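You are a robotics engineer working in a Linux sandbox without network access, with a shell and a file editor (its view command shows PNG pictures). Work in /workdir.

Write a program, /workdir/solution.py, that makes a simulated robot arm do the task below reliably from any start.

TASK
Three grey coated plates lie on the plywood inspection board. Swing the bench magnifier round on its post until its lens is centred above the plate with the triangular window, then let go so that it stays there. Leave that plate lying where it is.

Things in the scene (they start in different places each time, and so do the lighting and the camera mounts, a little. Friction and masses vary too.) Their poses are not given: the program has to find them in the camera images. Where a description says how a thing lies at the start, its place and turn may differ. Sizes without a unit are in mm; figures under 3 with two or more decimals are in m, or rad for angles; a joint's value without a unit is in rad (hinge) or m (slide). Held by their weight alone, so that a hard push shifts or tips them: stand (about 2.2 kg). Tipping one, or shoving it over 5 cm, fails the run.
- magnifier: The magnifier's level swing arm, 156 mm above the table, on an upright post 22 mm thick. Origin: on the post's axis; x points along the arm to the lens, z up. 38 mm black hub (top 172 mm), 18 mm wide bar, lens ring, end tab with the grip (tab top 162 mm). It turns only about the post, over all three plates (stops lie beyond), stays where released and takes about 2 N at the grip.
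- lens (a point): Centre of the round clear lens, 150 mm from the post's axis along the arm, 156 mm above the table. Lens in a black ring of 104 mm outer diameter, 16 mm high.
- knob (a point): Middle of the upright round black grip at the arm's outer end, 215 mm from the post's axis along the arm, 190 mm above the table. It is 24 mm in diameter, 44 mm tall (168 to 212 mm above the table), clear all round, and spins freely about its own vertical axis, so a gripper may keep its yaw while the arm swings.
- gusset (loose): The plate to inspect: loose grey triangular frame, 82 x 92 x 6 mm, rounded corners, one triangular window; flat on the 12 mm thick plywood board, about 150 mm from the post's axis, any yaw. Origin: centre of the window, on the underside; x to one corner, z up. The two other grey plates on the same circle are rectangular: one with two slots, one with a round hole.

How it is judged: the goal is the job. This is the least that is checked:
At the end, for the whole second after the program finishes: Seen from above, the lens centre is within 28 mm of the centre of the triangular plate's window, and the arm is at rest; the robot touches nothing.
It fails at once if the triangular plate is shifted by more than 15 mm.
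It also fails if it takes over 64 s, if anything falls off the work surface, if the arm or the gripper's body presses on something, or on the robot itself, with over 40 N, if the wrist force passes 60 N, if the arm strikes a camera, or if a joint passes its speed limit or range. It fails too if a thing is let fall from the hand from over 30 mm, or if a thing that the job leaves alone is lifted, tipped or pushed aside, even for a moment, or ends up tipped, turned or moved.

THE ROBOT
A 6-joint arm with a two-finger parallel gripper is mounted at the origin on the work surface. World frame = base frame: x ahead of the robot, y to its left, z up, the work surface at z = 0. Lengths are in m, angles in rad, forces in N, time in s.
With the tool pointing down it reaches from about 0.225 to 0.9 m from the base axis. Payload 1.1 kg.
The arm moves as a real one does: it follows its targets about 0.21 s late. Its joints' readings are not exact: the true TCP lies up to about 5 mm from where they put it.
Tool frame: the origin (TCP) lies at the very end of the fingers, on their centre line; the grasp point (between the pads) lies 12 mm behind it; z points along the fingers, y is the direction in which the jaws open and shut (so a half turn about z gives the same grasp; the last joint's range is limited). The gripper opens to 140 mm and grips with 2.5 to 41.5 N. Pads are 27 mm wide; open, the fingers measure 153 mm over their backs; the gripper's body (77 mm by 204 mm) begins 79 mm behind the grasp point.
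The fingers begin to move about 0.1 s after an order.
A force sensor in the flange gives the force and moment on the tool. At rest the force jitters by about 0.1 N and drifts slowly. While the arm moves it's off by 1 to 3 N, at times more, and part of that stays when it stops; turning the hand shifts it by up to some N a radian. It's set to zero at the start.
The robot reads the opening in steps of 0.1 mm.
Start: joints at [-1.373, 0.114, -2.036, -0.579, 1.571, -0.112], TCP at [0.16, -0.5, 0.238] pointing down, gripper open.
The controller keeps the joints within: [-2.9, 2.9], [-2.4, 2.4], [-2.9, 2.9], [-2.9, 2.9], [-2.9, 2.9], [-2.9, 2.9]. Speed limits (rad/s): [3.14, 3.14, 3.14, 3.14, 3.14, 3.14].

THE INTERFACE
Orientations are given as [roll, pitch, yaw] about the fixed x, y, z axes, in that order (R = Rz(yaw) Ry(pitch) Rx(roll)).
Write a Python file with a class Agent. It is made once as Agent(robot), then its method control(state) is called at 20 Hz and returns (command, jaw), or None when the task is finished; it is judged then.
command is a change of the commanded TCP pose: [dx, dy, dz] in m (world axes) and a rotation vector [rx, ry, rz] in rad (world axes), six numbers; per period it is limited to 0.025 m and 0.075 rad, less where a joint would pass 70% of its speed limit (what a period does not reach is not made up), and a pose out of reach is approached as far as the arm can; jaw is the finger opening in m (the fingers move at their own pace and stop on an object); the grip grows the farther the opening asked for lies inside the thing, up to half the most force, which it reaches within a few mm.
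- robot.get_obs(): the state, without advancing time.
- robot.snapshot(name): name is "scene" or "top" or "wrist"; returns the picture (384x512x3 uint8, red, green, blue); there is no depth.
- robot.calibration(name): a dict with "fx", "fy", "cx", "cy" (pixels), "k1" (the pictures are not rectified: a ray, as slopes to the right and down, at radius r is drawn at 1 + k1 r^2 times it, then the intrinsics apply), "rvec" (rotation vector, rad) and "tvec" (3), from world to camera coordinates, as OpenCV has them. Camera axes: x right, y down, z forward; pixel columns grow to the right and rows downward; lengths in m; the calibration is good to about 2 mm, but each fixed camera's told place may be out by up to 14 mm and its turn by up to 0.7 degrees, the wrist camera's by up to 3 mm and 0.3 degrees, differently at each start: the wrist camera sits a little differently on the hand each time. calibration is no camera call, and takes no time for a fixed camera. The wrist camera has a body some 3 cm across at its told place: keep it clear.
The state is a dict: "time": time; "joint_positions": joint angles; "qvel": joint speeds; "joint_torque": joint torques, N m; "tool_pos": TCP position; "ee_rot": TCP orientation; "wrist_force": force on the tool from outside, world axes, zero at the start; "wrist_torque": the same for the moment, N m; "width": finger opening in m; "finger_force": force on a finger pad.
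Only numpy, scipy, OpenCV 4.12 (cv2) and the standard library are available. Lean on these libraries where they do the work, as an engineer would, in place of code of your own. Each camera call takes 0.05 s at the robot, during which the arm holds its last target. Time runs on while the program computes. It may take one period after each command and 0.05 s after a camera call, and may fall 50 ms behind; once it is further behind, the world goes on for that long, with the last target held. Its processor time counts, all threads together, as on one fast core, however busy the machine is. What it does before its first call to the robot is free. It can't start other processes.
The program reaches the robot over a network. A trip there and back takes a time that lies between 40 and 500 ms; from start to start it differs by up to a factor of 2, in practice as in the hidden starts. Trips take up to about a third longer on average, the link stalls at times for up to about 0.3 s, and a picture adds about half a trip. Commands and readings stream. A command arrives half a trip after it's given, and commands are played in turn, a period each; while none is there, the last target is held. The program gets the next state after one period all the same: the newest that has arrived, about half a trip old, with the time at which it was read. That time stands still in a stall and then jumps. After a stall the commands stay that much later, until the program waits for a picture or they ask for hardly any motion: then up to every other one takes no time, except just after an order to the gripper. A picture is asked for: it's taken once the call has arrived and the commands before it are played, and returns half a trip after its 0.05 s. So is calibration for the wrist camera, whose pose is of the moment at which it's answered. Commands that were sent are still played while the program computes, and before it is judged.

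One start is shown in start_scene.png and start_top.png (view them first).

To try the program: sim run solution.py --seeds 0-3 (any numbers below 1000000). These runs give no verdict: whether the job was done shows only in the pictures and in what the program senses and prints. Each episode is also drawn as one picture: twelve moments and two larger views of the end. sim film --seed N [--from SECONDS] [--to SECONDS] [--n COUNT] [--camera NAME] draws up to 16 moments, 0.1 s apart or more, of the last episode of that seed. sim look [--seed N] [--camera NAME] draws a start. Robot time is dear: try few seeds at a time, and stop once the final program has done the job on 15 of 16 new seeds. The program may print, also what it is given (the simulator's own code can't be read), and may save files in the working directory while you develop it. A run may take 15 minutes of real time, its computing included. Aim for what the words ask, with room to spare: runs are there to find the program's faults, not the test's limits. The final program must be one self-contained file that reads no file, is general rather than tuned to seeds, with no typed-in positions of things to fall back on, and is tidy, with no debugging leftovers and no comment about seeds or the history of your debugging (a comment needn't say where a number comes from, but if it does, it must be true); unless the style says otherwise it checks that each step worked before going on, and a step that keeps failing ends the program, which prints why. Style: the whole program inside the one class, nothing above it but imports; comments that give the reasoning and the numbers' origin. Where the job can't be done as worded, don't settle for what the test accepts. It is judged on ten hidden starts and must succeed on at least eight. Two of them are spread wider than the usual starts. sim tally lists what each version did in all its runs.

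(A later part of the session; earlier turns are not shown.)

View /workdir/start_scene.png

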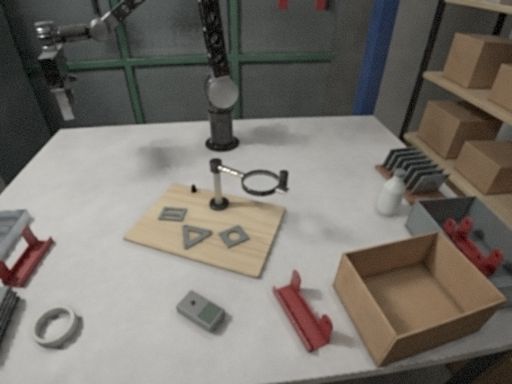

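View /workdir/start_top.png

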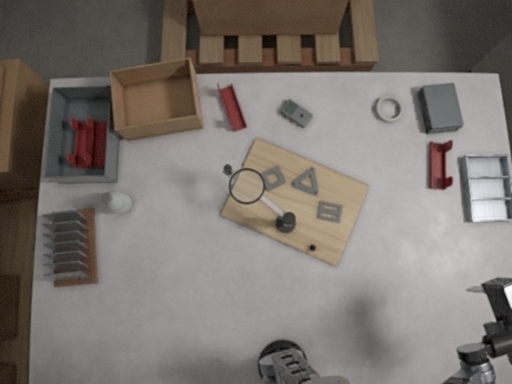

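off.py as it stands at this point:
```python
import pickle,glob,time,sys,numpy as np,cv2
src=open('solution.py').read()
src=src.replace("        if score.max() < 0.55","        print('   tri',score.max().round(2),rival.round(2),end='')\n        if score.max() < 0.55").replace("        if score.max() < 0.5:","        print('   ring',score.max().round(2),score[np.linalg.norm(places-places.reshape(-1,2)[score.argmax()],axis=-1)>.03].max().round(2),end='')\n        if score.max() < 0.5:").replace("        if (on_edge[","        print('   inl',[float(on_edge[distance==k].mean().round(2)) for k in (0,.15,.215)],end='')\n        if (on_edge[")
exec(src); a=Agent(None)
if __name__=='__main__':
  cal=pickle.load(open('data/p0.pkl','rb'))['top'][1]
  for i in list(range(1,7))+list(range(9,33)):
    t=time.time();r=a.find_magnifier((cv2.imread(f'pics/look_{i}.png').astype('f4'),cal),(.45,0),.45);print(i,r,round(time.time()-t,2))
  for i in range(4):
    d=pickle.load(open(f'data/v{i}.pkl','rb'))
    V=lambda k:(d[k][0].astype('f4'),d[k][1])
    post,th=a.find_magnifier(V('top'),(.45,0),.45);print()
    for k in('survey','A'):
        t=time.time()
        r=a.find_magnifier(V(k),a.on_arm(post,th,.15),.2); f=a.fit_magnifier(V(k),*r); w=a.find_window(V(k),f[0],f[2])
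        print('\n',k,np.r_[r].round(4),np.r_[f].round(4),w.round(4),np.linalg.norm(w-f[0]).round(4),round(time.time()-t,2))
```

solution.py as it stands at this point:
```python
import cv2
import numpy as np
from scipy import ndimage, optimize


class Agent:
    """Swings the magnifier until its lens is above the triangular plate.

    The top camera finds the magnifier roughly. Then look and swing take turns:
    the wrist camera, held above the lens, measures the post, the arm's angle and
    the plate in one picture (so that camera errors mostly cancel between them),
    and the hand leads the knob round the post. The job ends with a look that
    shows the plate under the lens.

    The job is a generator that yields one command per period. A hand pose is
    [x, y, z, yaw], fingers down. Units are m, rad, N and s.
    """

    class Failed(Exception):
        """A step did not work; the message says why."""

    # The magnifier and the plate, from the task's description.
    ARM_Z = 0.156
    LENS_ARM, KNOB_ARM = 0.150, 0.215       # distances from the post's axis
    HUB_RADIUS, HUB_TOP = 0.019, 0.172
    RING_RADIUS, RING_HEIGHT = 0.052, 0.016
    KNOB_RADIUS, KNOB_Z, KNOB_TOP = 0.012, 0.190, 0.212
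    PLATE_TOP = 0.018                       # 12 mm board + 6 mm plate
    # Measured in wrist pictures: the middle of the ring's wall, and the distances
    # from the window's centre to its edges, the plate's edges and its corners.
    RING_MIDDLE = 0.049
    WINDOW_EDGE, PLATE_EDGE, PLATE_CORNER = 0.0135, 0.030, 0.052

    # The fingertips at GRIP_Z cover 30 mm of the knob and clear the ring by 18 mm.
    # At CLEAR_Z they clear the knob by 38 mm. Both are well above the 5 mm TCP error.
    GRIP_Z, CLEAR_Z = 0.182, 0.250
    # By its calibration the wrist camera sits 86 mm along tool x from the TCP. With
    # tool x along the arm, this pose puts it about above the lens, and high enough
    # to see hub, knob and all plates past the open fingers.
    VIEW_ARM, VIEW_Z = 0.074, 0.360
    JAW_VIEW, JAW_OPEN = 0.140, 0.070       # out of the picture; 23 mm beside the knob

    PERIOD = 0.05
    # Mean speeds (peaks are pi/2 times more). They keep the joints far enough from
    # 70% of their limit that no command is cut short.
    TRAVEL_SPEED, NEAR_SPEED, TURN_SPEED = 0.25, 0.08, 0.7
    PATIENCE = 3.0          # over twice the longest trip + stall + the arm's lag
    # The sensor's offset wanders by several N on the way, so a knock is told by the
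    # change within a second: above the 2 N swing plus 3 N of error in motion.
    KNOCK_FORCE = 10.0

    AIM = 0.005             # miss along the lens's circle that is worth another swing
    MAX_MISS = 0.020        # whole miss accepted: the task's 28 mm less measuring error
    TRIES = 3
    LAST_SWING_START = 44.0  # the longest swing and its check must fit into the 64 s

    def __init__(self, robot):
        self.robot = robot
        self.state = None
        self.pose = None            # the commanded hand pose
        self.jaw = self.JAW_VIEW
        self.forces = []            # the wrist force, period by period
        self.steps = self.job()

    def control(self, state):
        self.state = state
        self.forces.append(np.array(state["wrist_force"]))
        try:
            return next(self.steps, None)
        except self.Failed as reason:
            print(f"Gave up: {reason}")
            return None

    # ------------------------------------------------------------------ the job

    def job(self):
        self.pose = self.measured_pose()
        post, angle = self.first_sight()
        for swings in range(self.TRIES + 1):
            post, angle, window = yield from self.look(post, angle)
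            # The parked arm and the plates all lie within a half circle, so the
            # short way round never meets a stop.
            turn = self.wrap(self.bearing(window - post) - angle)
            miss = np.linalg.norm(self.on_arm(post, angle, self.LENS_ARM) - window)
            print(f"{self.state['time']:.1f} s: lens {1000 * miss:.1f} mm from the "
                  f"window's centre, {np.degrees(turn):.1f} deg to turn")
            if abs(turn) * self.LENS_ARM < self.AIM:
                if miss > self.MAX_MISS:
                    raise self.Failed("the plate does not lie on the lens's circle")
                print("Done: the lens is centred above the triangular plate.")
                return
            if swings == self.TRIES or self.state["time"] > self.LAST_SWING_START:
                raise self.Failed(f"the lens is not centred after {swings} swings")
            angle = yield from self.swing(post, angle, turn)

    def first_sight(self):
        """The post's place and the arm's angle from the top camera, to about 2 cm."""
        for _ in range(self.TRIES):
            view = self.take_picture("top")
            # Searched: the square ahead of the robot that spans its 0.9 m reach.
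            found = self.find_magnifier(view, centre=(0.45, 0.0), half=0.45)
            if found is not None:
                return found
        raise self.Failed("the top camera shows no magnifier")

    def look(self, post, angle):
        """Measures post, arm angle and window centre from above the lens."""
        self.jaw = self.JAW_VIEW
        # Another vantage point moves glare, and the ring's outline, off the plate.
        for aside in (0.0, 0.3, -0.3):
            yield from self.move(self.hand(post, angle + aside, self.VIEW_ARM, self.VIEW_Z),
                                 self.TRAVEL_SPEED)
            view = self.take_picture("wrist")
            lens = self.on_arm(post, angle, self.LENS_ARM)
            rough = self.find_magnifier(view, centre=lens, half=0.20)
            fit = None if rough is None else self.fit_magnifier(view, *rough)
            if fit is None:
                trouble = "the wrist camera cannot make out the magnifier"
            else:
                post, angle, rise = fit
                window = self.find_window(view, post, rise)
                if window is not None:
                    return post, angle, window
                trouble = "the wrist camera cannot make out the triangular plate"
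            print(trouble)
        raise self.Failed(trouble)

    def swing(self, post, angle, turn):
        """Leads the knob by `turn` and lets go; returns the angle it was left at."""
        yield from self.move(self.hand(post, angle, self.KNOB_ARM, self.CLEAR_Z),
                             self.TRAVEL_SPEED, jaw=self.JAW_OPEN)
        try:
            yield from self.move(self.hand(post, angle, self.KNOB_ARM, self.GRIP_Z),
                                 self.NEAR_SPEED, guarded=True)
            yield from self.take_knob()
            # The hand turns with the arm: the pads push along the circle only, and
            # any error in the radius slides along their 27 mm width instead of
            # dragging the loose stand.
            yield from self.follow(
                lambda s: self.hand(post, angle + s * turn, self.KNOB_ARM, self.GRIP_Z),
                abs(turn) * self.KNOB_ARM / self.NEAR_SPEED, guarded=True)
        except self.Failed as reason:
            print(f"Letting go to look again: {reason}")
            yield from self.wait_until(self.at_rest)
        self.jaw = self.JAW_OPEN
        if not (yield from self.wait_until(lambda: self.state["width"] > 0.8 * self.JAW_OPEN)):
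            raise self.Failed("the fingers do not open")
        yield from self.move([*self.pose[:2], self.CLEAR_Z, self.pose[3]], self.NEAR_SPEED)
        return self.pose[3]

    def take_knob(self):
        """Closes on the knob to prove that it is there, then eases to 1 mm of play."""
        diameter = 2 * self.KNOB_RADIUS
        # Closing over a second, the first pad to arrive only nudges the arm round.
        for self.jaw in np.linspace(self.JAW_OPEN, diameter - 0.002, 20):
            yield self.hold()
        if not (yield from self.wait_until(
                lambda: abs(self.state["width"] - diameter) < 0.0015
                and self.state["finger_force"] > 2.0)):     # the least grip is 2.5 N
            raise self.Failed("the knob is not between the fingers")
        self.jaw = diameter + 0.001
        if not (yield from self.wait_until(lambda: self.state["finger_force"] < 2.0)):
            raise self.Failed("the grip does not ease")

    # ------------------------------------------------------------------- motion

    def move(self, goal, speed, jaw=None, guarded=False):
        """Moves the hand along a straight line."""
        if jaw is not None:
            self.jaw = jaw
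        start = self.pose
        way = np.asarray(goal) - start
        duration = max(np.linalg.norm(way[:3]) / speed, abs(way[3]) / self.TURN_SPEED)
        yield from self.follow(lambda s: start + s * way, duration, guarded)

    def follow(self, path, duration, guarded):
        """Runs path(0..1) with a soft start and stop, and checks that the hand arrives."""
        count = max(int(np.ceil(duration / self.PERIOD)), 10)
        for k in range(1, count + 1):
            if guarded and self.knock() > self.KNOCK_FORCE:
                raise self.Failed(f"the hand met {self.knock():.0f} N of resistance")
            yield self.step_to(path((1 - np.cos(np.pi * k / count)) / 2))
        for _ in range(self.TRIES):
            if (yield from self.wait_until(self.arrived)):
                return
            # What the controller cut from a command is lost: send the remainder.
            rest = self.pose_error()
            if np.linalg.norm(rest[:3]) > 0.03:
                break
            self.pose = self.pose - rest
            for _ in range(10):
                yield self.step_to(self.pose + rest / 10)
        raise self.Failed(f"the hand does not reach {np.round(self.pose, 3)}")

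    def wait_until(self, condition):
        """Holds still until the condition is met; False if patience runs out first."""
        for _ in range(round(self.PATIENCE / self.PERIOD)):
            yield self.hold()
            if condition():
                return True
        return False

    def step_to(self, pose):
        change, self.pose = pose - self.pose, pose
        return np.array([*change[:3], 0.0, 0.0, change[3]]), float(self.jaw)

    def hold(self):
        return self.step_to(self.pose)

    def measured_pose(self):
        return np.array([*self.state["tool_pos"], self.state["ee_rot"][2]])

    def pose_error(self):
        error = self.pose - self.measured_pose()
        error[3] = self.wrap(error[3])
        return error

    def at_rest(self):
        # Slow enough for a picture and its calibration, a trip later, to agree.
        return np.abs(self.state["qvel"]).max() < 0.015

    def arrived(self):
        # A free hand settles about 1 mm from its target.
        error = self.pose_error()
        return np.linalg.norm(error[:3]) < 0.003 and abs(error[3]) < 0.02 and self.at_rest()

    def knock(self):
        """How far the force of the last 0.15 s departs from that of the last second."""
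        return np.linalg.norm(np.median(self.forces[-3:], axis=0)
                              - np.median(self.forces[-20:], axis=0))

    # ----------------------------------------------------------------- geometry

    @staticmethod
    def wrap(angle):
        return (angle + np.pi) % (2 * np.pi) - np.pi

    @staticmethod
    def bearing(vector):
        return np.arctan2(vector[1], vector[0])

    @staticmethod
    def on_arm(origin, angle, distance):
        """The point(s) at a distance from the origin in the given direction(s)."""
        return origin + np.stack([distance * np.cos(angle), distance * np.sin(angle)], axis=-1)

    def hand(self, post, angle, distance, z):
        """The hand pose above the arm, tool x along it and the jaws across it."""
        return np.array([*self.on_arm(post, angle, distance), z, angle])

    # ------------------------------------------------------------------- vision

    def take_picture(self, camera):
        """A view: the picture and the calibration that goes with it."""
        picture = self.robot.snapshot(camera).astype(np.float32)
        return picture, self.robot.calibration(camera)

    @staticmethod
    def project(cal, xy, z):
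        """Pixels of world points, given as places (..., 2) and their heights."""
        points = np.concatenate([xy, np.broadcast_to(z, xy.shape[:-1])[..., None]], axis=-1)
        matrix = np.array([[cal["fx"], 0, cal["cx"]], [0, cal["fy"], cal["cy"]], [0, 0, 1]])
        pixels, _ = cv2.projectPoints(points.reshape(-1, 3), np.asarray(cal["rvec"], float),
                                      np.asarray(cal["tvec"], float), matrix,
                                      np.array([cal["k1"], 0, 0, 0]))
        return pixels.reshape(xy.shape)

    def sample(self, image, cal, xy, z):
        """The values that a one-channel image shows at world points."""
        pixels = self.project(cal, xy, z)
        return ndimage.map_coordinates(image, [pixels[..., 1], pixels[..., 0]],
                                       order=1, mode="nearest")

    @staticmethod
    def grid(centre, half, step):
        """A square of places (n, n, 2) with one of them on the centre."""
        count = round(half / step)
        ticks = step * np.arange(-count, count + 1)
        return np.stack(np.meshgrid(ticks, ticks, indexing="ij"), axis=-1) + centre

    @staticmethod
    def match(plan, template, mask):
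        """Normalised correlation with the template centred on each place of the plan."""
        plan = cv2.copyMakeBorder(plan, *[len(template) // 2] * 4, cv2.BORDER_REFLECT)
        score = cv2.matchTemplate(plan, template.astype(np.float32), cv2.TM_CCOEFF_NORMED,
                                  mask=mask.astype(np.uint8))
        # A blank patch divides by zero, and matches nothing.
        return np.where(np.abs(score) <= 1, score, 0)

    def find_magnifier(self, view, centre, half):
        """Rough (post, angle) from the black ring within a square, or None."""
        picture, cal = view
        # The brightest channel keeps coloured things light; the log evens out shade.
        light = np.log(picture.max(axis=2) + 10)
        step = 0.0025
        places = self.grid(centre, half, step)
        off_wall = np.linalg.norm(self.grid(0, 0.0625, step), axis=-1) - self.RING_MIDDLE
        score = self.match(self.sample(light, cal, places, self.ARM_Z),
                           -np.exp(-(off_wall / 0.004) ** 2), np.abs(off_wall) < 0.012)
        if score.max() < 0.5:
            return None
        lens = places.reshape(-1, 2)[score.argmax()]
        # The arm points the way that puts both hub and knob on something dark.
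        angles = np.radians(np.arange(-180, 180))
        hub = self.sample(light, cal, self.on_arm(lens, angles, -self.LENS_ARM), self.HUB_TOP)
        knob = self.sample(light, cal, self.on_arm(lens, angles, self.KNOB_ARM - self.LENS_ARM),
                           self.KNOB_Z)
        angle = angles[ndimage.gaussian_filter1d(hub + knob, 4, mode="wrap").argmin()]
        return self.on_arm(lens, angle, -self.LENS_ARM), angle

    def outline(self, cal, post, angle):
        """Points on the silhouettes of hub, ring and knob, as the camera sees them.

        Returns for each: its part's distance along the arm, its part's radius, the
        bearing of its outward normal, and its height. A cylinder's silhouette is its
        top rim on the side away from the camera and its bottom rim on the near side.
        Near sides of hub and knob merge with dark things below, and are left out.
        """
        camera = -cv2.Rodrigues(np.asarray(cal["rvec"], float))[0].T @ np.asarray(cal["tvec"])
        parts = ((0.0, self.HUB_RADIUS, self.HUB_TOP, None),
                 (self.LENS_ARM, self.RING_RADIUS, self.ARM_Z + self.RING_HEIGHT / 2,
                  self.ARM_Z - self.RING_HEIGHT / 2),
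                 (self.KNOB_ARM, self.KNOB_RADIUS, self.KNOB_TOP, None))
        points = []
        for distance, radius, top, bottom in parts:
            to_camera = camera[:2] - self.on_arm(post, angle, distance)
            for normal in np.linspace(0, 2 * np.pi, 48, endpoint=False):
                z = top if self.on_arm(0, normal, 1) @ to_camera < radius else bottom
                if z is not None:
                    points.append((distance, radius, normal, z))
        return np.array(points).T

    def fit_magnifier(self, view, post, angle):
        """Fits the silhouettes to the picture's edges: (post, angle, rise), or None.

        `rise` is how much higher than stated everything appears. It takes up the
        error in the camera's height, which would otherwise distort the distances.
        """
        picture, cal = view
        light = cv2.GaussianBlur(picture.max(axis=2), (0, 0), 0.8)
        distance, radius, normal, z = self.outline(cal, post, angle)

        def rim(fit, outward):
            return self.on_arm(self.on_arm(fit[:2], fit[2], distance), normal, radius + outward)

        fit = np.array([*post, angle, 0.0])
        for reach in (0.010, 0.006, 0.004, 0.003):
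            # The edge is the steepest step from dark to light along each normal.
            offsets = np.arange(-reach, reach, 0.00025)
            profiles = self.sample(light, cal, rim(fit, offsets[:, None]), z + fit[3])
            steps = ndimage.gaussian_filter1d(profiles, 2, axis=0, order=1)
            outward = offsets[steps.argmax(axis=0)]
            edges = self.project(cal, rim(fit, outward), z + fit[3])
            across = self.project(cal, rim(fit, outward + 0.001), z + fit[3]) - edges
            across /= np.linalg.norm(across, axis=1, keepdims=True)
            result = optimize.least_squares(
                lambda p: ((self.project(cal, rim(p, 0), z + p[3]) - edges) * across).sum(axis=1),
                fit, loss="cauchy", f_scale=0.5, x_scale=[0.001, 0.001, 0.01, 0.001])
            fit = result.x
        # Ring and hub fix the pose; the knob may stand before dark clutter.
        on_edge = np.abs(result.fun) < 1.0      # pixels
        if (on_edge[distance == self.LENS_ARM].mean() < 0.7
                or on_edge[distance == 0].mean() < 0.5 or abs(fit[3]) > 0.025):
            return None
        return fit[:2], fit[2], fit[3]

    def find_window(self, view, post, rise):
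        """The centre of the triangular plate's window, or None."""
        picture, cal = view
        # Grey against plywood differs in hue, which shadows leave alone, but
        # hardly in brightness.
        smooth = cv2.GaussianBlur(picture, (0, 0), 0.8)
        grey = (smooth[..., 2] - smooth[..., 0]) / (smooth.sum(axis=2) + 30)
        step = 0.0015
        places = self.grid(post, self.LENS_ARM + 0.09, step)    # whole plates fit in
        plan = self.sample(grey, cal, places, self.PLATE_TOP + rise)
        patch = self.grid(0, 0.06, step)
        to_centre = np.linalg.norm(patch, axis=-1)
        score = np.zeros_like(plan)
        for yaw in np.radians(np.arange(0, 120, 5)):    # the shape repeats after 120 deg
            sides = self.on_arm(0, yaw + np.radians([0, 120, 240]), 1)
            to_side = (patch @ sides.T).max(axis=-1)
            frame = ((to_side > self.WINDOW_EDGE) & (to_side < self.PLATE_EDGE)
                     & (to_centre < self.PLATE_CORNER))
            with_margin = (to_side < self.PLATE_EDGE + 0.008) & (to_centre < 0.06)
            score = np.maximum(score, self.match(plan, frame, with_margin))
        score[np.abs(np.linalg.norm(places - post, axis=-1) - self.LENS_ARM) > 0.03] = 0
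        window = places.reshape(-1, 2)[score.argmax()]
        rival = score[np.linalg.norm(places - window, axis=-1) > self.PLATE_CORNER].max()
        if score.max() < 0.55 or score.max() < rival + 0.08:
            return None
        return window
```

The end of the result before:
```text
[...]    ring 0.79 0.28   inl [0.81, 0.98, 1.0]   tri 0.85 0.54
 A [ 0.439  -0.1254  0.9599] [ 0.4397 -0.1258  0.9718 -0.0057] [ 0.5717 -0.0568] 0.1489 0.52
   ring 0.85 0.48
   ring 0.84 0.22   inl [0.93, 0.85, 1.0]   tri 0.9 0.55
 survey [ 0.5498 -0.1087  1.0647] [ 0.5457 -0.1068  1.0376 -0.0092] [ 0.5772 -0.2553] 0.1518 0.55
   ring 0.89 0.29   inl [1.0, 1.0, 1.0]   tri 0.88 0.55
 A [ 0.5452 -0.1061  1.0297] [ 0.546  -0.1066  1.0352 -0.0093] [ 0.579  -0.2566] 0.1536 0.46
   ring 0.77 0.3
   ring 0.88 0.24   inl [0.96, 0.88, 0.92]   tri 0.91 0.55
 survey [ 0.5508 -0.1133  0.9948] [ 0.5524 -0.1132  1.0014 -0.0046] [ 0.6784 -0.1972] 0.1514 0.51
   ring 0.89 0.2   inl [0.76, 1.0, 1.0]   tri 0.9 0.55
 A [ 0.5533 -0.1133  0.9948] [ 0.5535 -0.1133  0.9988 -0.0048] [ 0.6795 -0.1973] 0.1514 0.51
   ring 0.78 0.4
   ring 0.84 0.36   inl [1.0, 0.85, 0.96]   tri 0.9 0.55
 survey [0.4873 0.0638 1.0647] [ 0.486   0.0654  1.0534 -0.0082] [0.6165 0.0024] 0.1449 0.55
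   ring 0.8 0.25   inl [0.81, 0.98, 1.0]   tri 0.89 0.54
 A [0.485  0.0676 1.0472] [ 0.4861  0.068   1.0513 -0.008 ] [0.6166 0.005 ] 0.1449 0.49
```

```bash
cd /workdir; cat > off2.py <<'E'
from off import *
cal=pickle.load(open('data/p0.pkl','rb'))['top'][1]
for i in list(range(1,7))+list(range(9,33)):
    im=cv2.imread(f'pics/look_{i}.png').astype('f4'); light=np.log(im.max(2)+10)
    P=a.grid((.45,0),.45,.0025); ow=np.linalg.norm(a.grid(0,.0625,.0025),axis=-1)-.049
    pl=a.sample(light,cal,P,.156); s=a.match(pl,-np.exp(-(ow/.004)**2),abs(ow)<.012)
    wall=abs(ow)<.002; side=(abs(ow)>.008)&(abs(ow)<.012)
    dep=cv2.filter2D(pl,-1,side/side.sum()-wall/wall.sum())
    k=s.argmax(); L=P.reshape(-1,2)[k]; far=np.linalg.norm(P-L,axis=-1)>.03; s2=np.where(far,s,0);j=s2.argmax()
    print(i,s.flat[k].round(2),dep.flat[k].round(2),'| rival',s.flat[j].round(2),dep.flat[j].round(2),P.reshape(-1,2)[j].round(2),'| gated',s2[dep>.2].max(initial=0).round(2))
E
python3 off2.py
```

```text
1 0.81 0.51 | rival 0.57 0.13 [ 0.76 -0.3 ] | gated 0.14
2 0.69 0.47 | rival 0.31 0.07 [ 0.78 -0.26] | gated 0.25
3 0.71 0.52 | rival 0.3 0.24 [0.05 0.03] | gated 0.3
4 0.73 0.45 | rival 0.35 0.13 [ 0.76 -0.3 ] | gated 0.29
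5 0.8 0.49 | rival 0.43 0.07 [ 0.68 -0.31] | gated 0.26
6 0.78 0.53 | rival 0.39 0.09 [ 0.73 -0.25] | gated 0.27
9 0.78 0.4 | rival 0.29 0.06 [ 0.73 -0.28] | gated 0.0
10 0.8 0.53 | rival 0.28 0.22 [0.05 0.03] | gated 0.28
11 0.86 0.44 | rival 0.35 0.11 [ 0.75 -0.28] | gated 0.21
12 0.69 0.46 | rival 0.51 0.11 [ 0.74 -0.29] | gated 0.27
13 0.84 0.41 | rival 0.44 0.1 [ 0.74 -0.31] | gated 0.27
14 0.77 0.44 | rival 0.43 0.1 [ 0.71 -0.32] | gated 0.31
15 0.88 0.48 | rival 0.3 0.14 [ 0.77 -0.29] | gated 0.27
16 0.81 0.4 | rival 0.43 0.09 [ 0.72 -0.29] | gated 0.28
17 0.82 0.47 | rival 0.25 0.22 [0.08 0.03] | gated 0.25
18 0.84 0.38 | rival 0.27 0.1 [ 0.74 -0.27] | gated 0.0
19 0.75 0.44 | rival 0.35 0.14 [ 0.71 -0.34] | gated 0.25
20 0.71 0.4 | rival 0.43 0.08 [ 0.8  -0.33] | gated 0.0
21 0.78 0.45 | rival 0.42 0.11 [ 0.8 -0.3] | gated 0.27
22 0.78 0.43 | rival 0.36 0.12 [ 0.75 -0.28] | gated 0.0
23 0.76 0.5 | rival 0.39 0.12 [ 0.76 -0.29] | gated 0.24
24 0.8 0.42 | rival 0.29 0.19 [ 0.01 -0.01] | gated 0.0
25 0.81 0.52 | rival 0.32 0.11 [ 0.72 -0.34] | gated 0.0
26 0.77 0.46 | rival 0.29 0.12 [ 0.78 -0.28] | gated 0.27
27 0.78 0.48 | rival 0.39 0.11 [ 0.72 -0.29] | gated 0.0
28 0.78 0.35 | rival 0.26 0.15 [ 0.09 -0.  ] | gated 0.0
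29 0.79 0.4 | rival 0.41 0.09 [ 0.72 -0.29] | gated 0.33
30 0.82 0.5 | rival 0.27 0.24 [0.08 0.02] | gated 0.27
31 0.78 0.43 | rival 0.27 0.23 [ 0.05 -0.01] | gated 0.27
32 0.8 0.52 | rival 0.33 0.12 [ 0.77 -0.3 ] | gated 0.27
```

```bash
cd /workdir; python3 - <<'E'
s=open('solution.py').read()
s=s.replace('''        score = self.match(self.sample(light, cal, places, self.ARM_Z),
                           -np.exp(-(off_wall / 0.004) ** 2), np.abs(off_wall) < 0.012)
        if score.max() < 0.5:
''','''        plan = self.sample(light, cal, places, self.ARM_Z)
        near = np.abs(off_wall) < 0.012
        score = self.match(plan, -np.exp(-(off_wall / 0.004) ** 2), near)
        # Shadows can be round too, but faint. In top pictures the ring scores about
        # 0.7 or more and is at least 0.35 darker than its sides; a shadow, about 0.1.
        wall, sides = np.abs(off_wall) < 0.002, near & (np.abs(off_wall) > 0.008)
        score[cv2.filter2D(plan, -1, sides / sides.sum() - wall / wall.sum()) < 0.2] = 0
        if score.max() < 0.5:
''')
s=s.replace('''        if score.max() < 0.55 or score.max() < rival + 0.08:''','''        # In wrist pictures the triangle scores about 0.9, the other plates about 0.55.
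        if score.max() < 0.65 or score.max() < rival + 0.12:''')
s=s.replace('''        for self.jaw in np.linspace(self.JAW_OPEN, diameter - 0.002, 20):
''','''        for opening in np.linspace(self.JAW_OPEN, diameter - 0.002, 20):
            self.jaw = opening
''')
open('solution.py','w').write(s)
E
sed -i 's/score.max() < 0.55/score.max() < 0.65/g' off.py
cat > wrap.txt <<'E'

import pickle, glob
_A=Agent
class Agent(_A):
    def __init__(s,r):
        super().__init__(r); s.log=[]; s.views=[]
    def take_picture(s,c):
        v=super().take_picture(c); s.views.append((c,v[0].astype('u1'),v[1])); return v
    def control(s,st):
        o=super().control(st)
        s.log.append(np.r_[st['time'],st['tool_pos'],st['wrist_force'],st['width'],st['finger_force'],s.jaw,s.knock(),s.pose])
        if o is None: pickle.dump((s.views,np.array(s.log)),open('data/r%d.pkl'%len(glob.glob('data/r*')),'wb'))
        return o
E
cat solution.py wrap.txt > dev.py; sim run dev.py --seeds 0-1
```

```text
seed 0: ran (17.32 s, 0.8 s of it while the program computed)
  peaks (forces smoothed over 0.04 s; joint_speed as a share of its limit): {'wrist_N': 3.45, 'joint_speed': 0.27}
  printed:
    3.9 s: lens 179.5 mm from the window's centre, -73.8 deg to turn
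    15.3 s: lens 1.8 mm from the window's centre, 0.7 deg to turn
    Done: the lens is centred above the triangular plate.
seed 1: ran (20.09 s, 0.9 s of it while the program computed)
  peaks (forces smoothed over 0.04 s; joint_speed as a share of its limit): {'wrist_N': 3.32, 'joint_speed': 0.24}
  printed:
    4.3 s: lens 270.2 mm from the window's centre, -128.0 deg to turn
    18.1 s: lens 0.5 mm from the window's centre, 0.0 deg to turn
    Done: the lens is centred above the triangular plate.
seed 0 drawn, picture: /workdir/pics/film_7_0.png
seed 1 drawn, picture: /workdir/pics/film_7_1.png
2 run
```

View /workdir/pics/film_7_1.png

```bash
cd /workdir; cat > an.py <<'E'
from off import *
np.set_printoptions(suppress=True,linewidth=200,precision=4)
ims=[]
for i in map(int,sys.argv[1:]):
    V,L=pickle.load(open(f'data/r{i}.pkl','rb'))
    print('max knock',L[:,10].max(),'max finger',L[:,8].max())
    if i==1: print(L[100:330:4,:11].round(3))
    for c,im,cal in V[1:]:
        v=(im.astype('f4'),cal); R=cv2.Rodrigues(cal['rvec'])[0]; e=-R.T@cal['tvec']
        r=a.find_magnifier(v,e[:2],.2); f=a.fit_magnifier(v,*r); w=a.find_window(v,f[0],f[2]); print('\n',np.r_[f],w)
        ims.append(im[...,::-1])
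cv2.imwrite('m.png',np.hstack(ims))
E
python3 an.py 0 1
```

View /workdir/m.png

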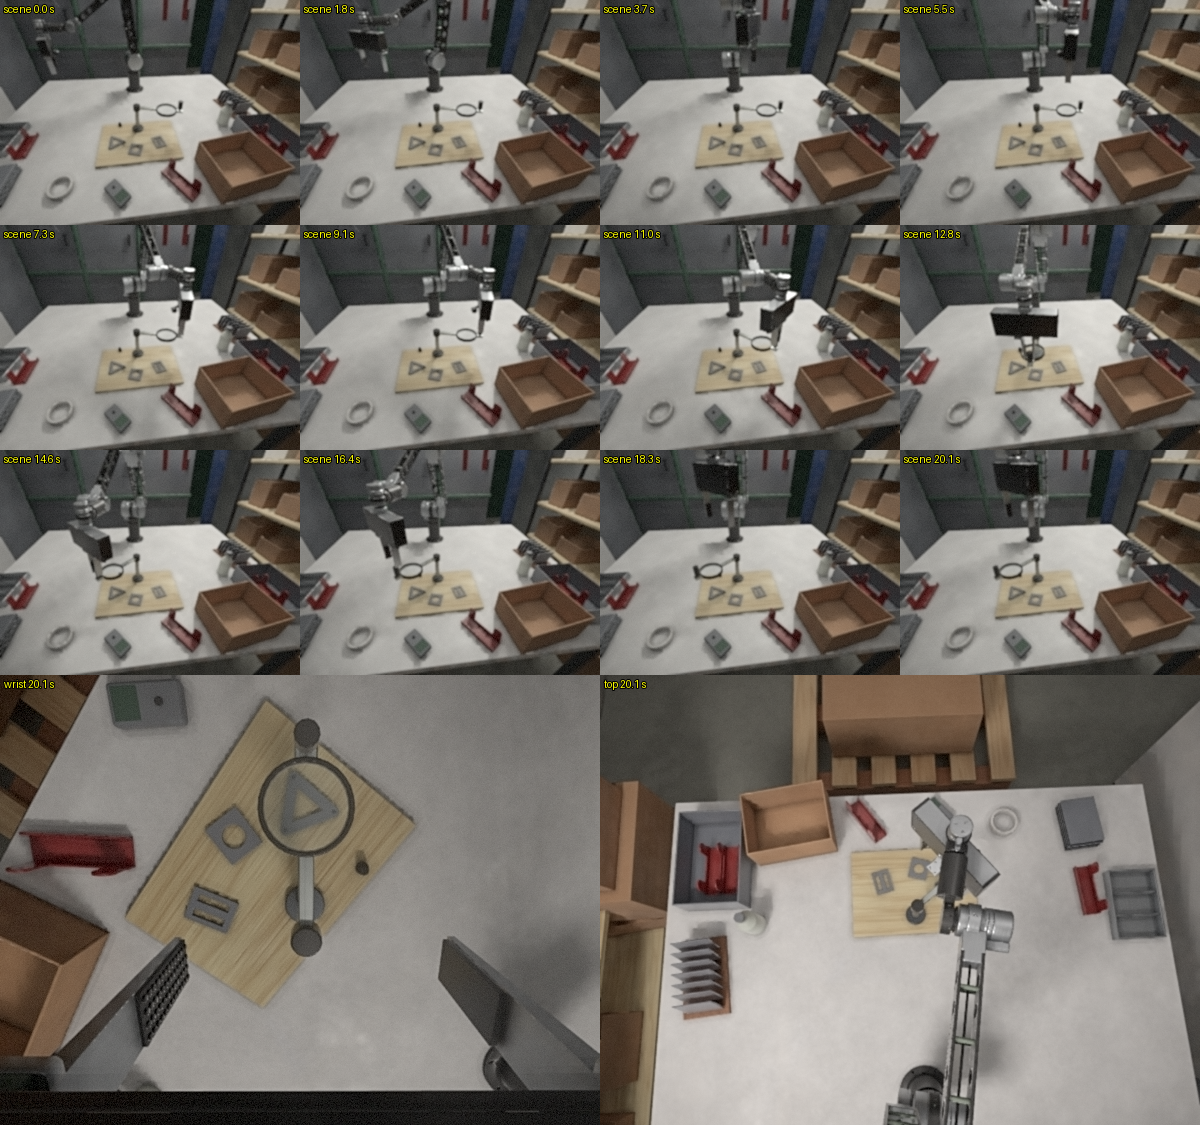

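```text
max knock 4.7673757489504665 max finger 20.815336257219315
   ring 0.81 0.0   inl [0.84, 1.0, 1.0]   tri 0.9 0.56
 [ 0.4583  0.0339  1.0341 -0.0063] [ 0.6023 -0.0036]
   ring 0.88 0.21   inl [1.0, 1.0, 1.0]   tri 0.9 0.56
 [ 0.4555  0.0343 -0.2546 -0.0057] [ 0.601  -0.0017]
max knock 3.4307526148231253 max finger 20.766185942230777
[[ 5.85   0.572  0.2    0.254 -4.125 11.01  -0.647  0.07   0.     0.07   1.349]
 [ 6.05   0.575  0.205  0.252 -4.095 10.612  0.325  0.07   0.     0.07   0.58 ]
 [ 6.25   0.575  0.206  0.252 -4.579 11.008  0.244  0.07   0.     0.07   0.325]
 [ 6.442  0.577  0.207  0.25  -3.999 11.209  0.662  0.07   0.     0.07   0.837]
 [ 6.65   0.576  0.207  0.234 -3.94  10.84   0.656  0.07   0.     0.07   0.469]
 [ 6.842  0.576  0.207  0.212 -4.099 11.611 -1.081  0.07   0.     0.07   0.853]
 [ 7.05   0.575  0.207  0.191 -3.264 10.635 -0.697  0.07   0.     0.07   0.43 ]
 [ 7.25   0.575  0.207  0.184 -4.41  10.72   0.085  0.07   0.     0.07   0.327]
 [ 7.45   0.576  0.207  0.183 -4.293 10.723  0.459  0.07   0.     0.067  0.241]
 [ 7.65   0.576  0.207  0.183 -4.224 10.676  0.42   0.069  0.     0.057  0.112]
 [ 7.85   0.575  0.207  0.183 -4.202 10.901  0.619  0.06   0.     0.047  0.291]
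 [ 8.05   0.575  0.207  0.183 -4.033 10.871  0.647  0.05   0.     0.037  0.282]
 [ 8.242  0.575  0.207  0.183 -4.112 10.676  0.732  0.041  0.     0.027  0.199]
 [ 8.45   0.575  0.207  0.183 -3.946 10.817  0.601  0.03   0.     0.022  0.156]
 [ 8.65   0.576  0.207  0.183 -2.999 10.335  0.307  0.023 20.752  0.025  1.125]
 [ 8.85   0.576  0.207  0.183 -4.142 10.812  0.623  0.025  0.     0.025  0.538]
 [ 9.05   0.575  0.207  0.183 -4.293 10.73   0.628  0.025  0.     0.025  0.32 ]
 [ 9.242  0.575  0.207  0.182 -4.136 10.993  0.535  0.025  0.     0.025  0.294]
 [ 9.45   0.578  0.207  0.182 -5.887 11.356  0.077  0.025  0.879  0.025  1.875]
 [ 9.65   0.583  0.205  0.182 -5.489 11.302 -0.68   0.025  0.919  0.025  2.033]
 [ 9.85   0.591  0.202  0.182 -5.859 11.4   -1.672  0.025  0.947  0.025  1.403]
 [10.05   0.601  0.198  0.182 -4.29  11.976 -1.159  0.025  0.973  0.025  1.938]
 [10.242  0.612  0.194  0.183 -5.084 11.766 -1.555  0.025  0.999  0.025  1.01 ]
 [10.45   0.626  0.187  0.183 -4.388 12.285 -1.052  0.025  1.034  0.025  0.831]
 [10.65   0.64   0.179  0.183 -3.962 12.081 -2.434  0.025  1.058  0.025  1.247]
 [10.85   0.656  0.168  0.183 -4.178 13.079 -1.567  0.025  1.079  0.025  0.877]
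 [11.05   0.671  0.155  0.183 -3.539 12.059 -1.284  0.025  1.097  0.025  1.157]
 [11.25   0.686  0.139  0.183 -1.798 12.273 -1.928  0.025  1.113  0.025  1.682]
 [11.45   0.7    0.122  0.183 -1.233 11.339 -2.286  0.025  1.127  0.025  1.989]
 [11.65   0.712  0.102  0.183 -0.903 10.732 -2.166  0.025  1.137  0.025  1.408]
 [11.85   0.723  0.08   0.183 -0.641 11.131 -1.159  0.025  1.144  0.025  1.216]
 [12.05   0.731  0.056  0.183  1.327 10.691 -2.173  0.025  1.147  0.025  2.693]
 [12.25   0.736  0.032  0.183  1.263 10.546 -2.228  0.025  1.147  0.025  1.948]
 [12.45   0.739  0.008  0.183  2.204 10.09  -2.11   0.025  1.143  0.025  1.844]
 [12.65   0.739 -0.017  0.183  2.451  9.28  -1.39   0.025  1.134  0.025  1.751]
 [12.85   0.736 -0.04   0.183  3.269  8.964 -1.613  0.025  1.124  0.025  1.875]
 [13.05   0.731 -0.063  0.183  2.88   8.299 -1.394  0.025  1.11   0.025  1.827]
 [13.25   0.724 -0.083  0.183  4.843  8.144 -1.365  0.025  1.092  0.025  1.06 ]
 [13.45   0.716 -0.102  0.183  3.388  5.628 -1.39   0.025  1.071  0.025  1.862]
 [13.642  0.707 -0.117  0.183  4.161  5.537 -2.645  0.025  1.052  0.025  2.337]
 [13.85   0.696 -0.132  0.183  4.072  5.506 -2.82   0.025  1.029  0.025  1.828]
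 [14.05   0.686 -0.143  0.183  4.005  3.865 -1.106  0.025  0.999  0.025  1.422]
 [14.25   0.677 -0.153  0.183  3.383  3.441 -0.526  0.025  0.962  0.025  1.346]
 [14.45   0.67  -0.16   0.183  2.609  4.312 -1.938  0.025  0.93   0.025  1.108]
 [14.65   0.664 -0.165  0.183  3.323  3.216 -1.06   0.025  0.897  0.025  0.626]
 [14.842  0.66  -0.169  0.183  3.374  3.648 -0.856  0.025  0.865  0.025  0.836]
 [15.05   0.658 -0.171  0.183  2.774  3.04  -0.955  0.025  0.829  0.025  0.878]
 [15.25   0.657 -0.171  0.183  3.064  2.72  -0.908  0.025  0.814  0.07   0.934]
 [15.45   0.656 -0.172  0.183  1.917  1.545  0.15   0.042  0.     0.07   1.911]
 [15.65   0.656 -0.172  0.183  1.857  1.631 -0.09   0.069  0.     0.07   1.395]
 [15.833  0.656 -0.172  0.183  1.766  1.652 -0.142  0.07   0.     0.07   0.304]
 [16.05   0.656 -0.171  0.193  1.271  1.73  -0.874  0.07   0.     0.07   0.782]
 [16.25   0.657 -0.172  0.215  1.192  2.28  -0.866  0.07   0.     0.07   0.917]
 [16.45   0.657 -0.172  0.237  1.857  2.262 -0.288  0.07   0.     0.07   0.272]
 [16.65   0.657 -0.172  0.248  1.411  2.043  0.172  0.07   0.     0.07   0.352]
 [16.85   0.656 -0.171  0.25   1.311  1.786 -0.188  0.07   0.     0.14   0.093]
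 [17.05   0.656 -0.171  0.25   1.452  1.557 -0.232  0.07   0.     0.14   0.198]
 [17.242  0.65  -0.163  0.259  2.271  0.401 -1.668  0.103  0.     0.14   1.627]]
   ring 0.76 0.24   inl [0.92, 0.98, 1.0]   tri 0.87 0.54
 [ 0.5237 -0.0012  1.3284 -0.0059] [ 0.6167 -0.1197]
   ring 0.9 0.0   inl [1.0, 0.98, 1.0]   tri 0.89 0.53
 [ 0.5236  0.0003 -0.8996 -0.0052] [ 0.6166 -0.1167]
```

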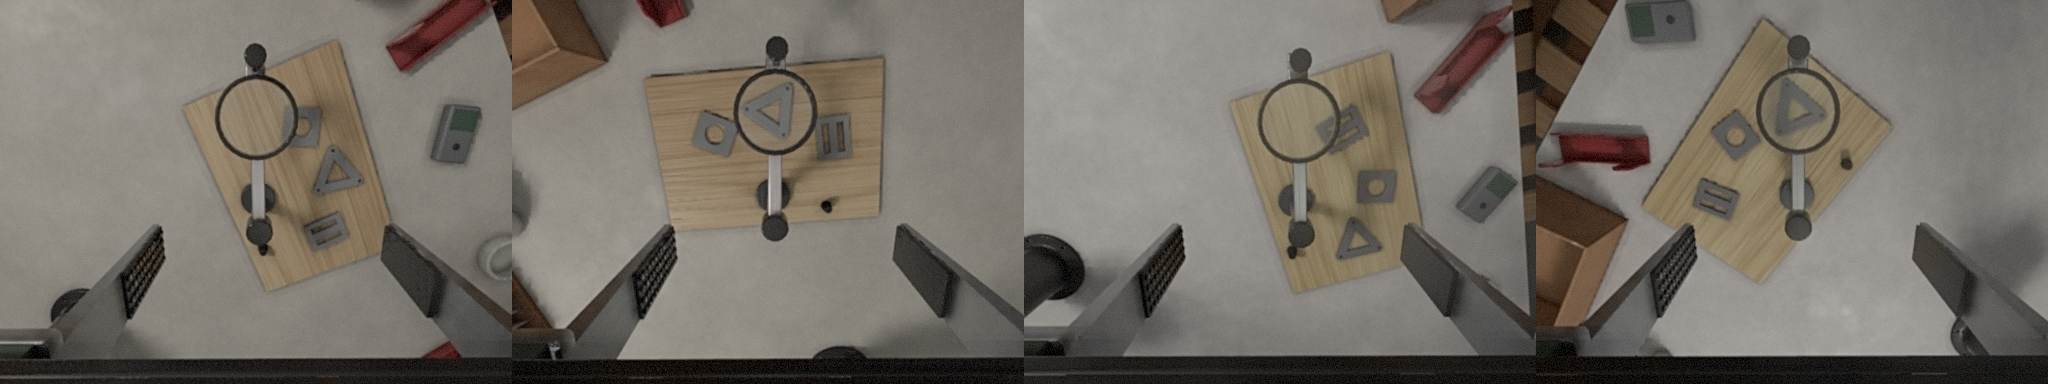

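```bash
cd /workdir; python3 - <<'E'
s=open('solution.py').read()
s=s.replace('''abs(self.state["width"] - diameter) < 0.0015''','''abs(self.state["width"] - diameter) < 0.003''')
s=s.replace('''lambda: self.state["finger_force"] < 2.0''','''lambda: self.state["width"] > diameter''')
s=s.replace('''    LAST_SWING_START = 44.0  # the longest swing and its check must fit into the 64 s
''','''    # The longest swing and its check take about 15 s, more on a slow link, of the 64 s.
    LAST_SWING_START = 40.0
''')
s=s.replace('''        yield from self.move(self.hand(post, angle, self.KNOB_ARM, self.CLEAR_Z),
                             self.TRAVEL_SPEED, jaw=self.JAW_OPEN)
''','''        self.jaw = self.JAW_OPEN
        yield from self.move(self.hand(post, angle, self.KNOB_ARM, self.CLEAR_Z),
                             self.TRAVEL_SPEED)
''')
s=s.replace('''speed, jaw=None, guarded=False):
        """Moves the hand along a straight line."""
        if jaw is not None:
            self.jaw = jaw
''','''speed, guarded=False):
        """Moves the hand along a straight line."""
''')
s=s.replace('''self.JAW_OPEN = 0.140, 0.070''','''self.JAW_OPEN = 0.140, 0.070''').replace("# out of the picture; 23 mm beside the knob","# clear of the view; 23 mm beside the knob")
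s=s.replace('''        # Grey against plywood differs in hue, which shadows leave alone, but
        # hardly in brightness.''','''        # Grey and plywood can be equally bright, but differ in colour even in shadow.''')
open('solution.py','w').write(s)
E
sim run solution.py --seeds 100-107
```

```text
seed 100: ran (18.76 s, 0.84 s of it while the program computed)
  peaks (forces smoothed over 0.04 s; joint_speed as a share of its limit): {'wrist_N': 3.44, 'joint_speed': 0.24}
  printed:
    3.9 s: lens 229.6 mm from the window's centre, -99.0 deg to turn
    16.6 s: lens 2.0 mm from the window's centre, -0.1 deg to turn
    Done: the lens is centred above the triangular plate.
seed 101: ran (17.27 s, 1.13 s of it while the program computed)
  peaks (forces smoothed over 0.04 s; joint_speed as a share of its limit): {'wrist_N': 2.59, 'joint_speed': 0.21}
  printed:
    4.5 s: lens 105.3 mm from the window's centre, -41.6 deg to turn
    15.2 s: lens 3.5 mm from the window's centre, -0.1 deg to turn
    Done: the lens is centred above the triangular plate.
seed 102: ran (18.61 s, 1.1 s of it while the program computed)
  peaks (forces smoothed over 0.04 s; joint_speed as a share of its limit): {'wrist_N': 3.29, 'joint_speed': 0.3}
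  printed:
    4.0 s: lens 195.4 mm from the window's centre, -79.4 deg to turn
    16.5 s: lens 5.5 mm from the window's centre, -0.4 deg to turn
    Done: the lens is centred above the triangular plate.
seed 103: ran (20.87 s, 1.11 s of it while the program computed)
  peaks (forces smoothed over 0.04 s; joint_speed as a share of its limit): {'wrist_N': 3.26, 'joint_speed': 0.27}
  printed:
    4.5 s: lens 268.3 mm from the window's centre, -121.8 deg to turn
    18.8 s: lens 4.9 mm from the window's centre, 0.2 deg to turn
    Done: the lens is centred above the triangular plate.
seed 104: ran (16.58 s, 1.07 s of it while the program computed)
  peaks (forces smoothed over 0.04 s; joint_speed as a share of its limit): {'wrist_N': 2.88, 'joint_speed': 0.24}
  printed:
    4.1 s: lens 117.9 mm from the window's centre, -45.8 deg to turn
    14.5 s: lens 3.3 mm from the window's centre, -0.1 deg to turn
    Done: the lens is centred above the triangular plate.
seed 105: ran (17.37 s, 1.19 s of it while the program computed)
  peaks (forces smoothed over 0.04 s; joint_speed as a share of its limit): {'wrist_N': 2.75, 'joint_speed': 0.27}
  printed:
    4.4 s: lens 114.3 mm from the window's centre, -45.4 deg to turn
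    15.3 s: lens 5.5 mm from the window's centre, 0.3 deg to turn
    Done: the lens is centred above the triangular plate.
seed 106: ran (17.79 s, 1.12 s of it while the program computed)
  peaks (forces smoothed over 0.04 s; joint_speed as a share of its limit): {'wrist_N': 3.39, 'joint_speed': 0.23}
  printed:
    3.9 s: lens 186.6 mm from the window's centre, -77.5 deg to turn
    15.7 s: lens 2.4 mm from the window's centre, -0.5 deg to turn
    Done: the lens is centred above the triangular plate.
seed 107: ran (21.3 s, 1.25 s of it while the program computed)
  peaks (forces smoothed over 0.04 s; joint_speed as a share of its limit): {'wrist_N': 3.36, 'joint_speed': 0.24}
  printed:
    4.5 s: lens 273.4 mm from the window's centre, -128.2 deg to turn
    19.1 s: lens 3.7 mm from the window's centre, -0.9 deg to turn
    Done: the lens is centred above the triangular plate.
seed 100 drawn, picture: /workdir/pics/film_15_100.png
seed 101 drawn, picture: /workdir/pics/film_15_101.png
seed 102 drawn, picture: /workdir/pics/film_15_102.png
seed 103 drawn, picture: /workdir/pics/film_15_103.png
seed 104 drawn, picture: /workdir/pics/film_15_104.png
seed 105 drawn, picture: /workdir/pics/film_15_105.png
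seed 106 drawn, picture: /workdir/pics/film_15_106.png
seed 107 drawn, picture: /workdir/pics/film_15_107.png
8 run
```

```bash
cd /workdir; sim run solution.py --seeds 108-115 | grep -v drawn; sim tally; python3 -c "
import cv2,numpy as np,glob
I=[cv2.imread(glob.glob(f'pics/film_*_{s}.png')[0])[675:1050,80:530] for s in range(100,116)]
cv2.imwrite('m.png',np.vstack([np.hstack(I[i:i+4]) for i in range(0,16,4)]))"
```

View /workdir/m.png

```text
seed 108: ran (18.4 s, 1.1 s of it while the program computed)
  peaks (forces smoothed over 0.04 s; joint_speed as a share of its limit): {'wrist_N': 3.47, 'joint_speed': 0.25}
  printed:
    4.4 s: lens 193.1 mm from the window's centre, -81.6 deg to turn
    16.3 s: lens 4.5 mm from the window's centre, 0.0 deg to turn
    Done: the lens is centred above the triangular plate.
seed 109: ran (21.27 s, 1.07 s of it while the program computed)
  peaks (forces smoothed over 0.04 s; joint_speed as a share of its limit): {'wrist_N': 3.02, 'joint_speed': 0.26}
  printed:
    4.5 s: lens 279.9 mm from the window's centre, -133.4 deg to turn
    19.2 s: lens 5.6 mm from the window's centre, -1.9 deg to turn
    Done: the lens is centred above the triangular plate.
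seed 110: ran (19.13 s, 1.13 s of it while the program computed)
  peaks (forces smoothed over 0.04 s; joint_speed as a share of its limit): {'wrist_N': 3.52, 'joint_speed': 0.23}
  printed:
    4.3 s: lens 217.4 mm from the window's centre, -94.3 deg to turn
    17.0 s: lens 4.3 mm from the window's centre, 0.1 deg to turn
    Done: the lens is centred above the triangular plate.
seed 111: ran (16.67 s, 1.18 s of it while the program computed)
  peaks (forces smoothed over 0.04 s; joint_speed as a share of its limit): {'wrist_N': 3.18, 'joint_speed': 0.22}
  printed:
    4.2 s: lens 118.6 mm from the window's centre, -47.3 deg to turn
    14.6 s: lens 4.5 mm from the window's centre, -0.4 deg to turn
    Done: the lens is centred above the triangular plate.
seed 112: ran (18.27 s, 0.86 s of it while the program computed)
  peaks (forces smoothed over 0.04 s; joint_speed as a share of its limit): {'wrist_N': 3.59, 'joint_speed': 0.33}
  printed:
    3.8 s: lens 194.7 mm from the window's centre, -81.5 deg to turn
    16.0 s: lens 4.1 mm from the window's centre, -1.0 deg to turn
    Done: the lens is centred above the triangular plate.
seed 113: ran (17.92 s, 1.24 s of it while the program computed)
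  peaks (forces smoothed over 0.04 s; joint_speed as a share of its limit): {'wrist_N': 2.81, 'joint_speed': 0.22}
  printed:
    4.6 s: lens 122.6 mm from the window's centre, -48.9 deg to turn
    15.8 s: lens 4.4 mm from the window's centre, -0.6 deg to turn
    Done: the lens is centred above the triangular plate.
seed 114: ran (18.91 s, 1.09 s of it while the program computed)
  peaks (forces smoothed over 0.04 s; joint_speed as a share of its limit): {'wrist_N': 3.3, 'joint_speed': 0.24}
  printed:
    4.3 s: lens 224.6 mm from the window's centre, -95.0 deg to turn
    16.9 s: lens 4.9 mm from the window's centre, -0.6 deg to turn
    Done: the lens is centred above the triangular plate.
seed 115: ran (16.52 s, 1.11 s of it while the program computed)
  peaks (forces smoothed over 0.04 s; joint_speed as a share of its limit): {'wrist_N': 2.63, 'joint_speed': 0.27}
  printed:
    4.2 s: lens 87.9 mm from the window's centre, -34.3 deg to turn
    14.4 s: lens 4.0 mm from the window's centre, -1.0 deg to turn
    Done: the lens is centred above the triangular plate.
8 run
version 1, probe0.py: 1 runs, on seeds 0; peak wrist force 0 N, highest fall 0 mm, largest shift of a thing to be left alone 0 mm
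version 2, probe1.py: 4 runs, on seeds 3-6; peak wrist force 1 N, highest fall 0 mm, largest shift of a thing to be left alone 0 mm
version 3, dev.py: 2 runs, on seeds 0-1; peak wrist force 4 N, highest fall 0 mm, largest shift of a thing to be left alone 0 mm
version 4, solution.py as it stands: 16 runs, on seeds 100-115; peak wrist force 4 N, highest fall 0 mm, largest shift of a thing to be left alone 0 mm
```

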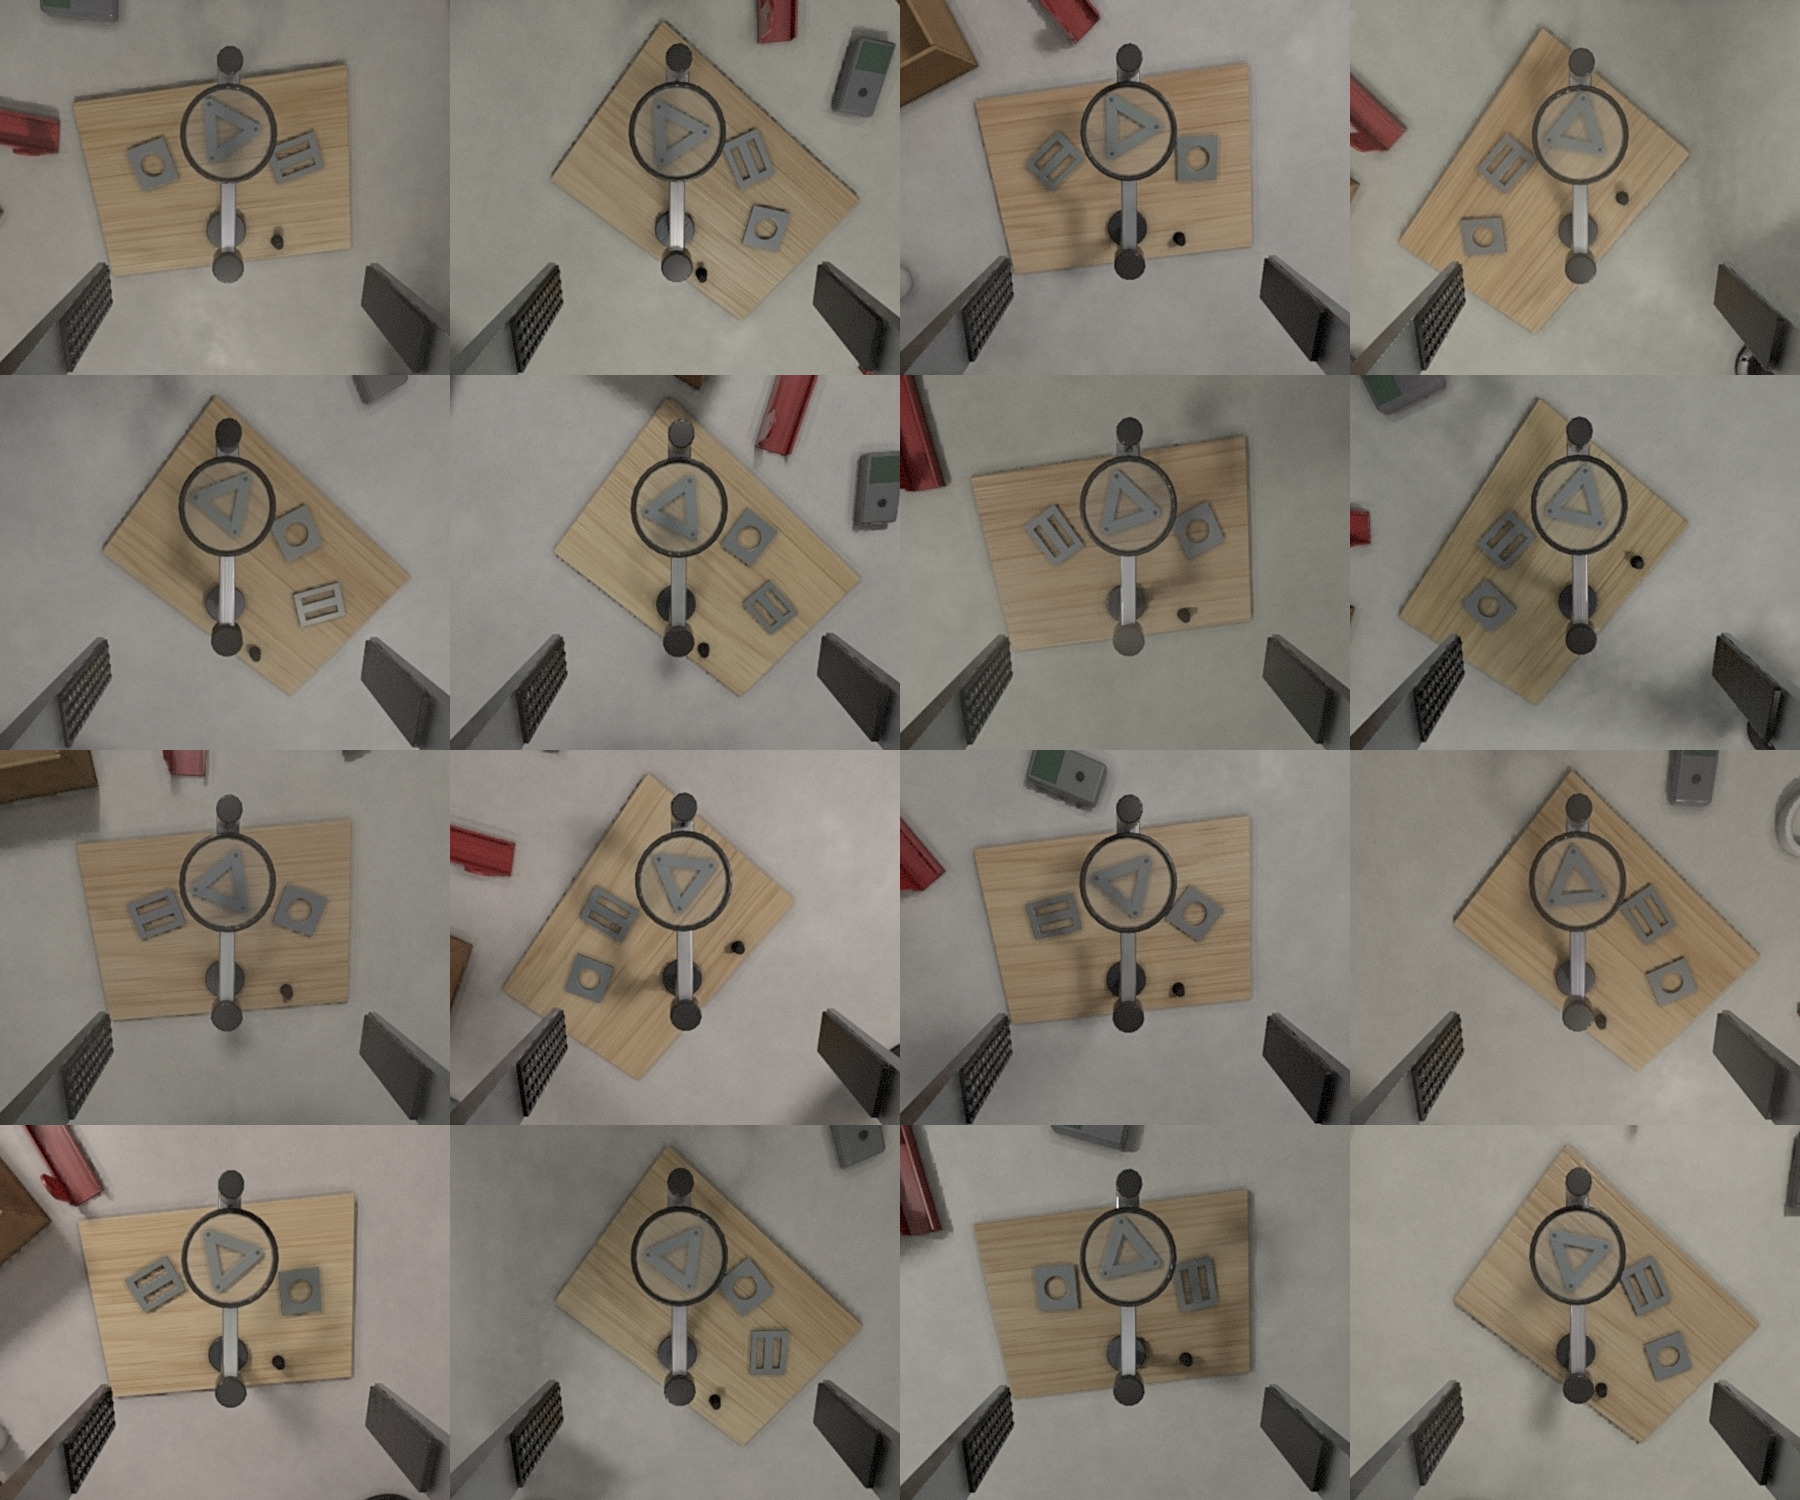

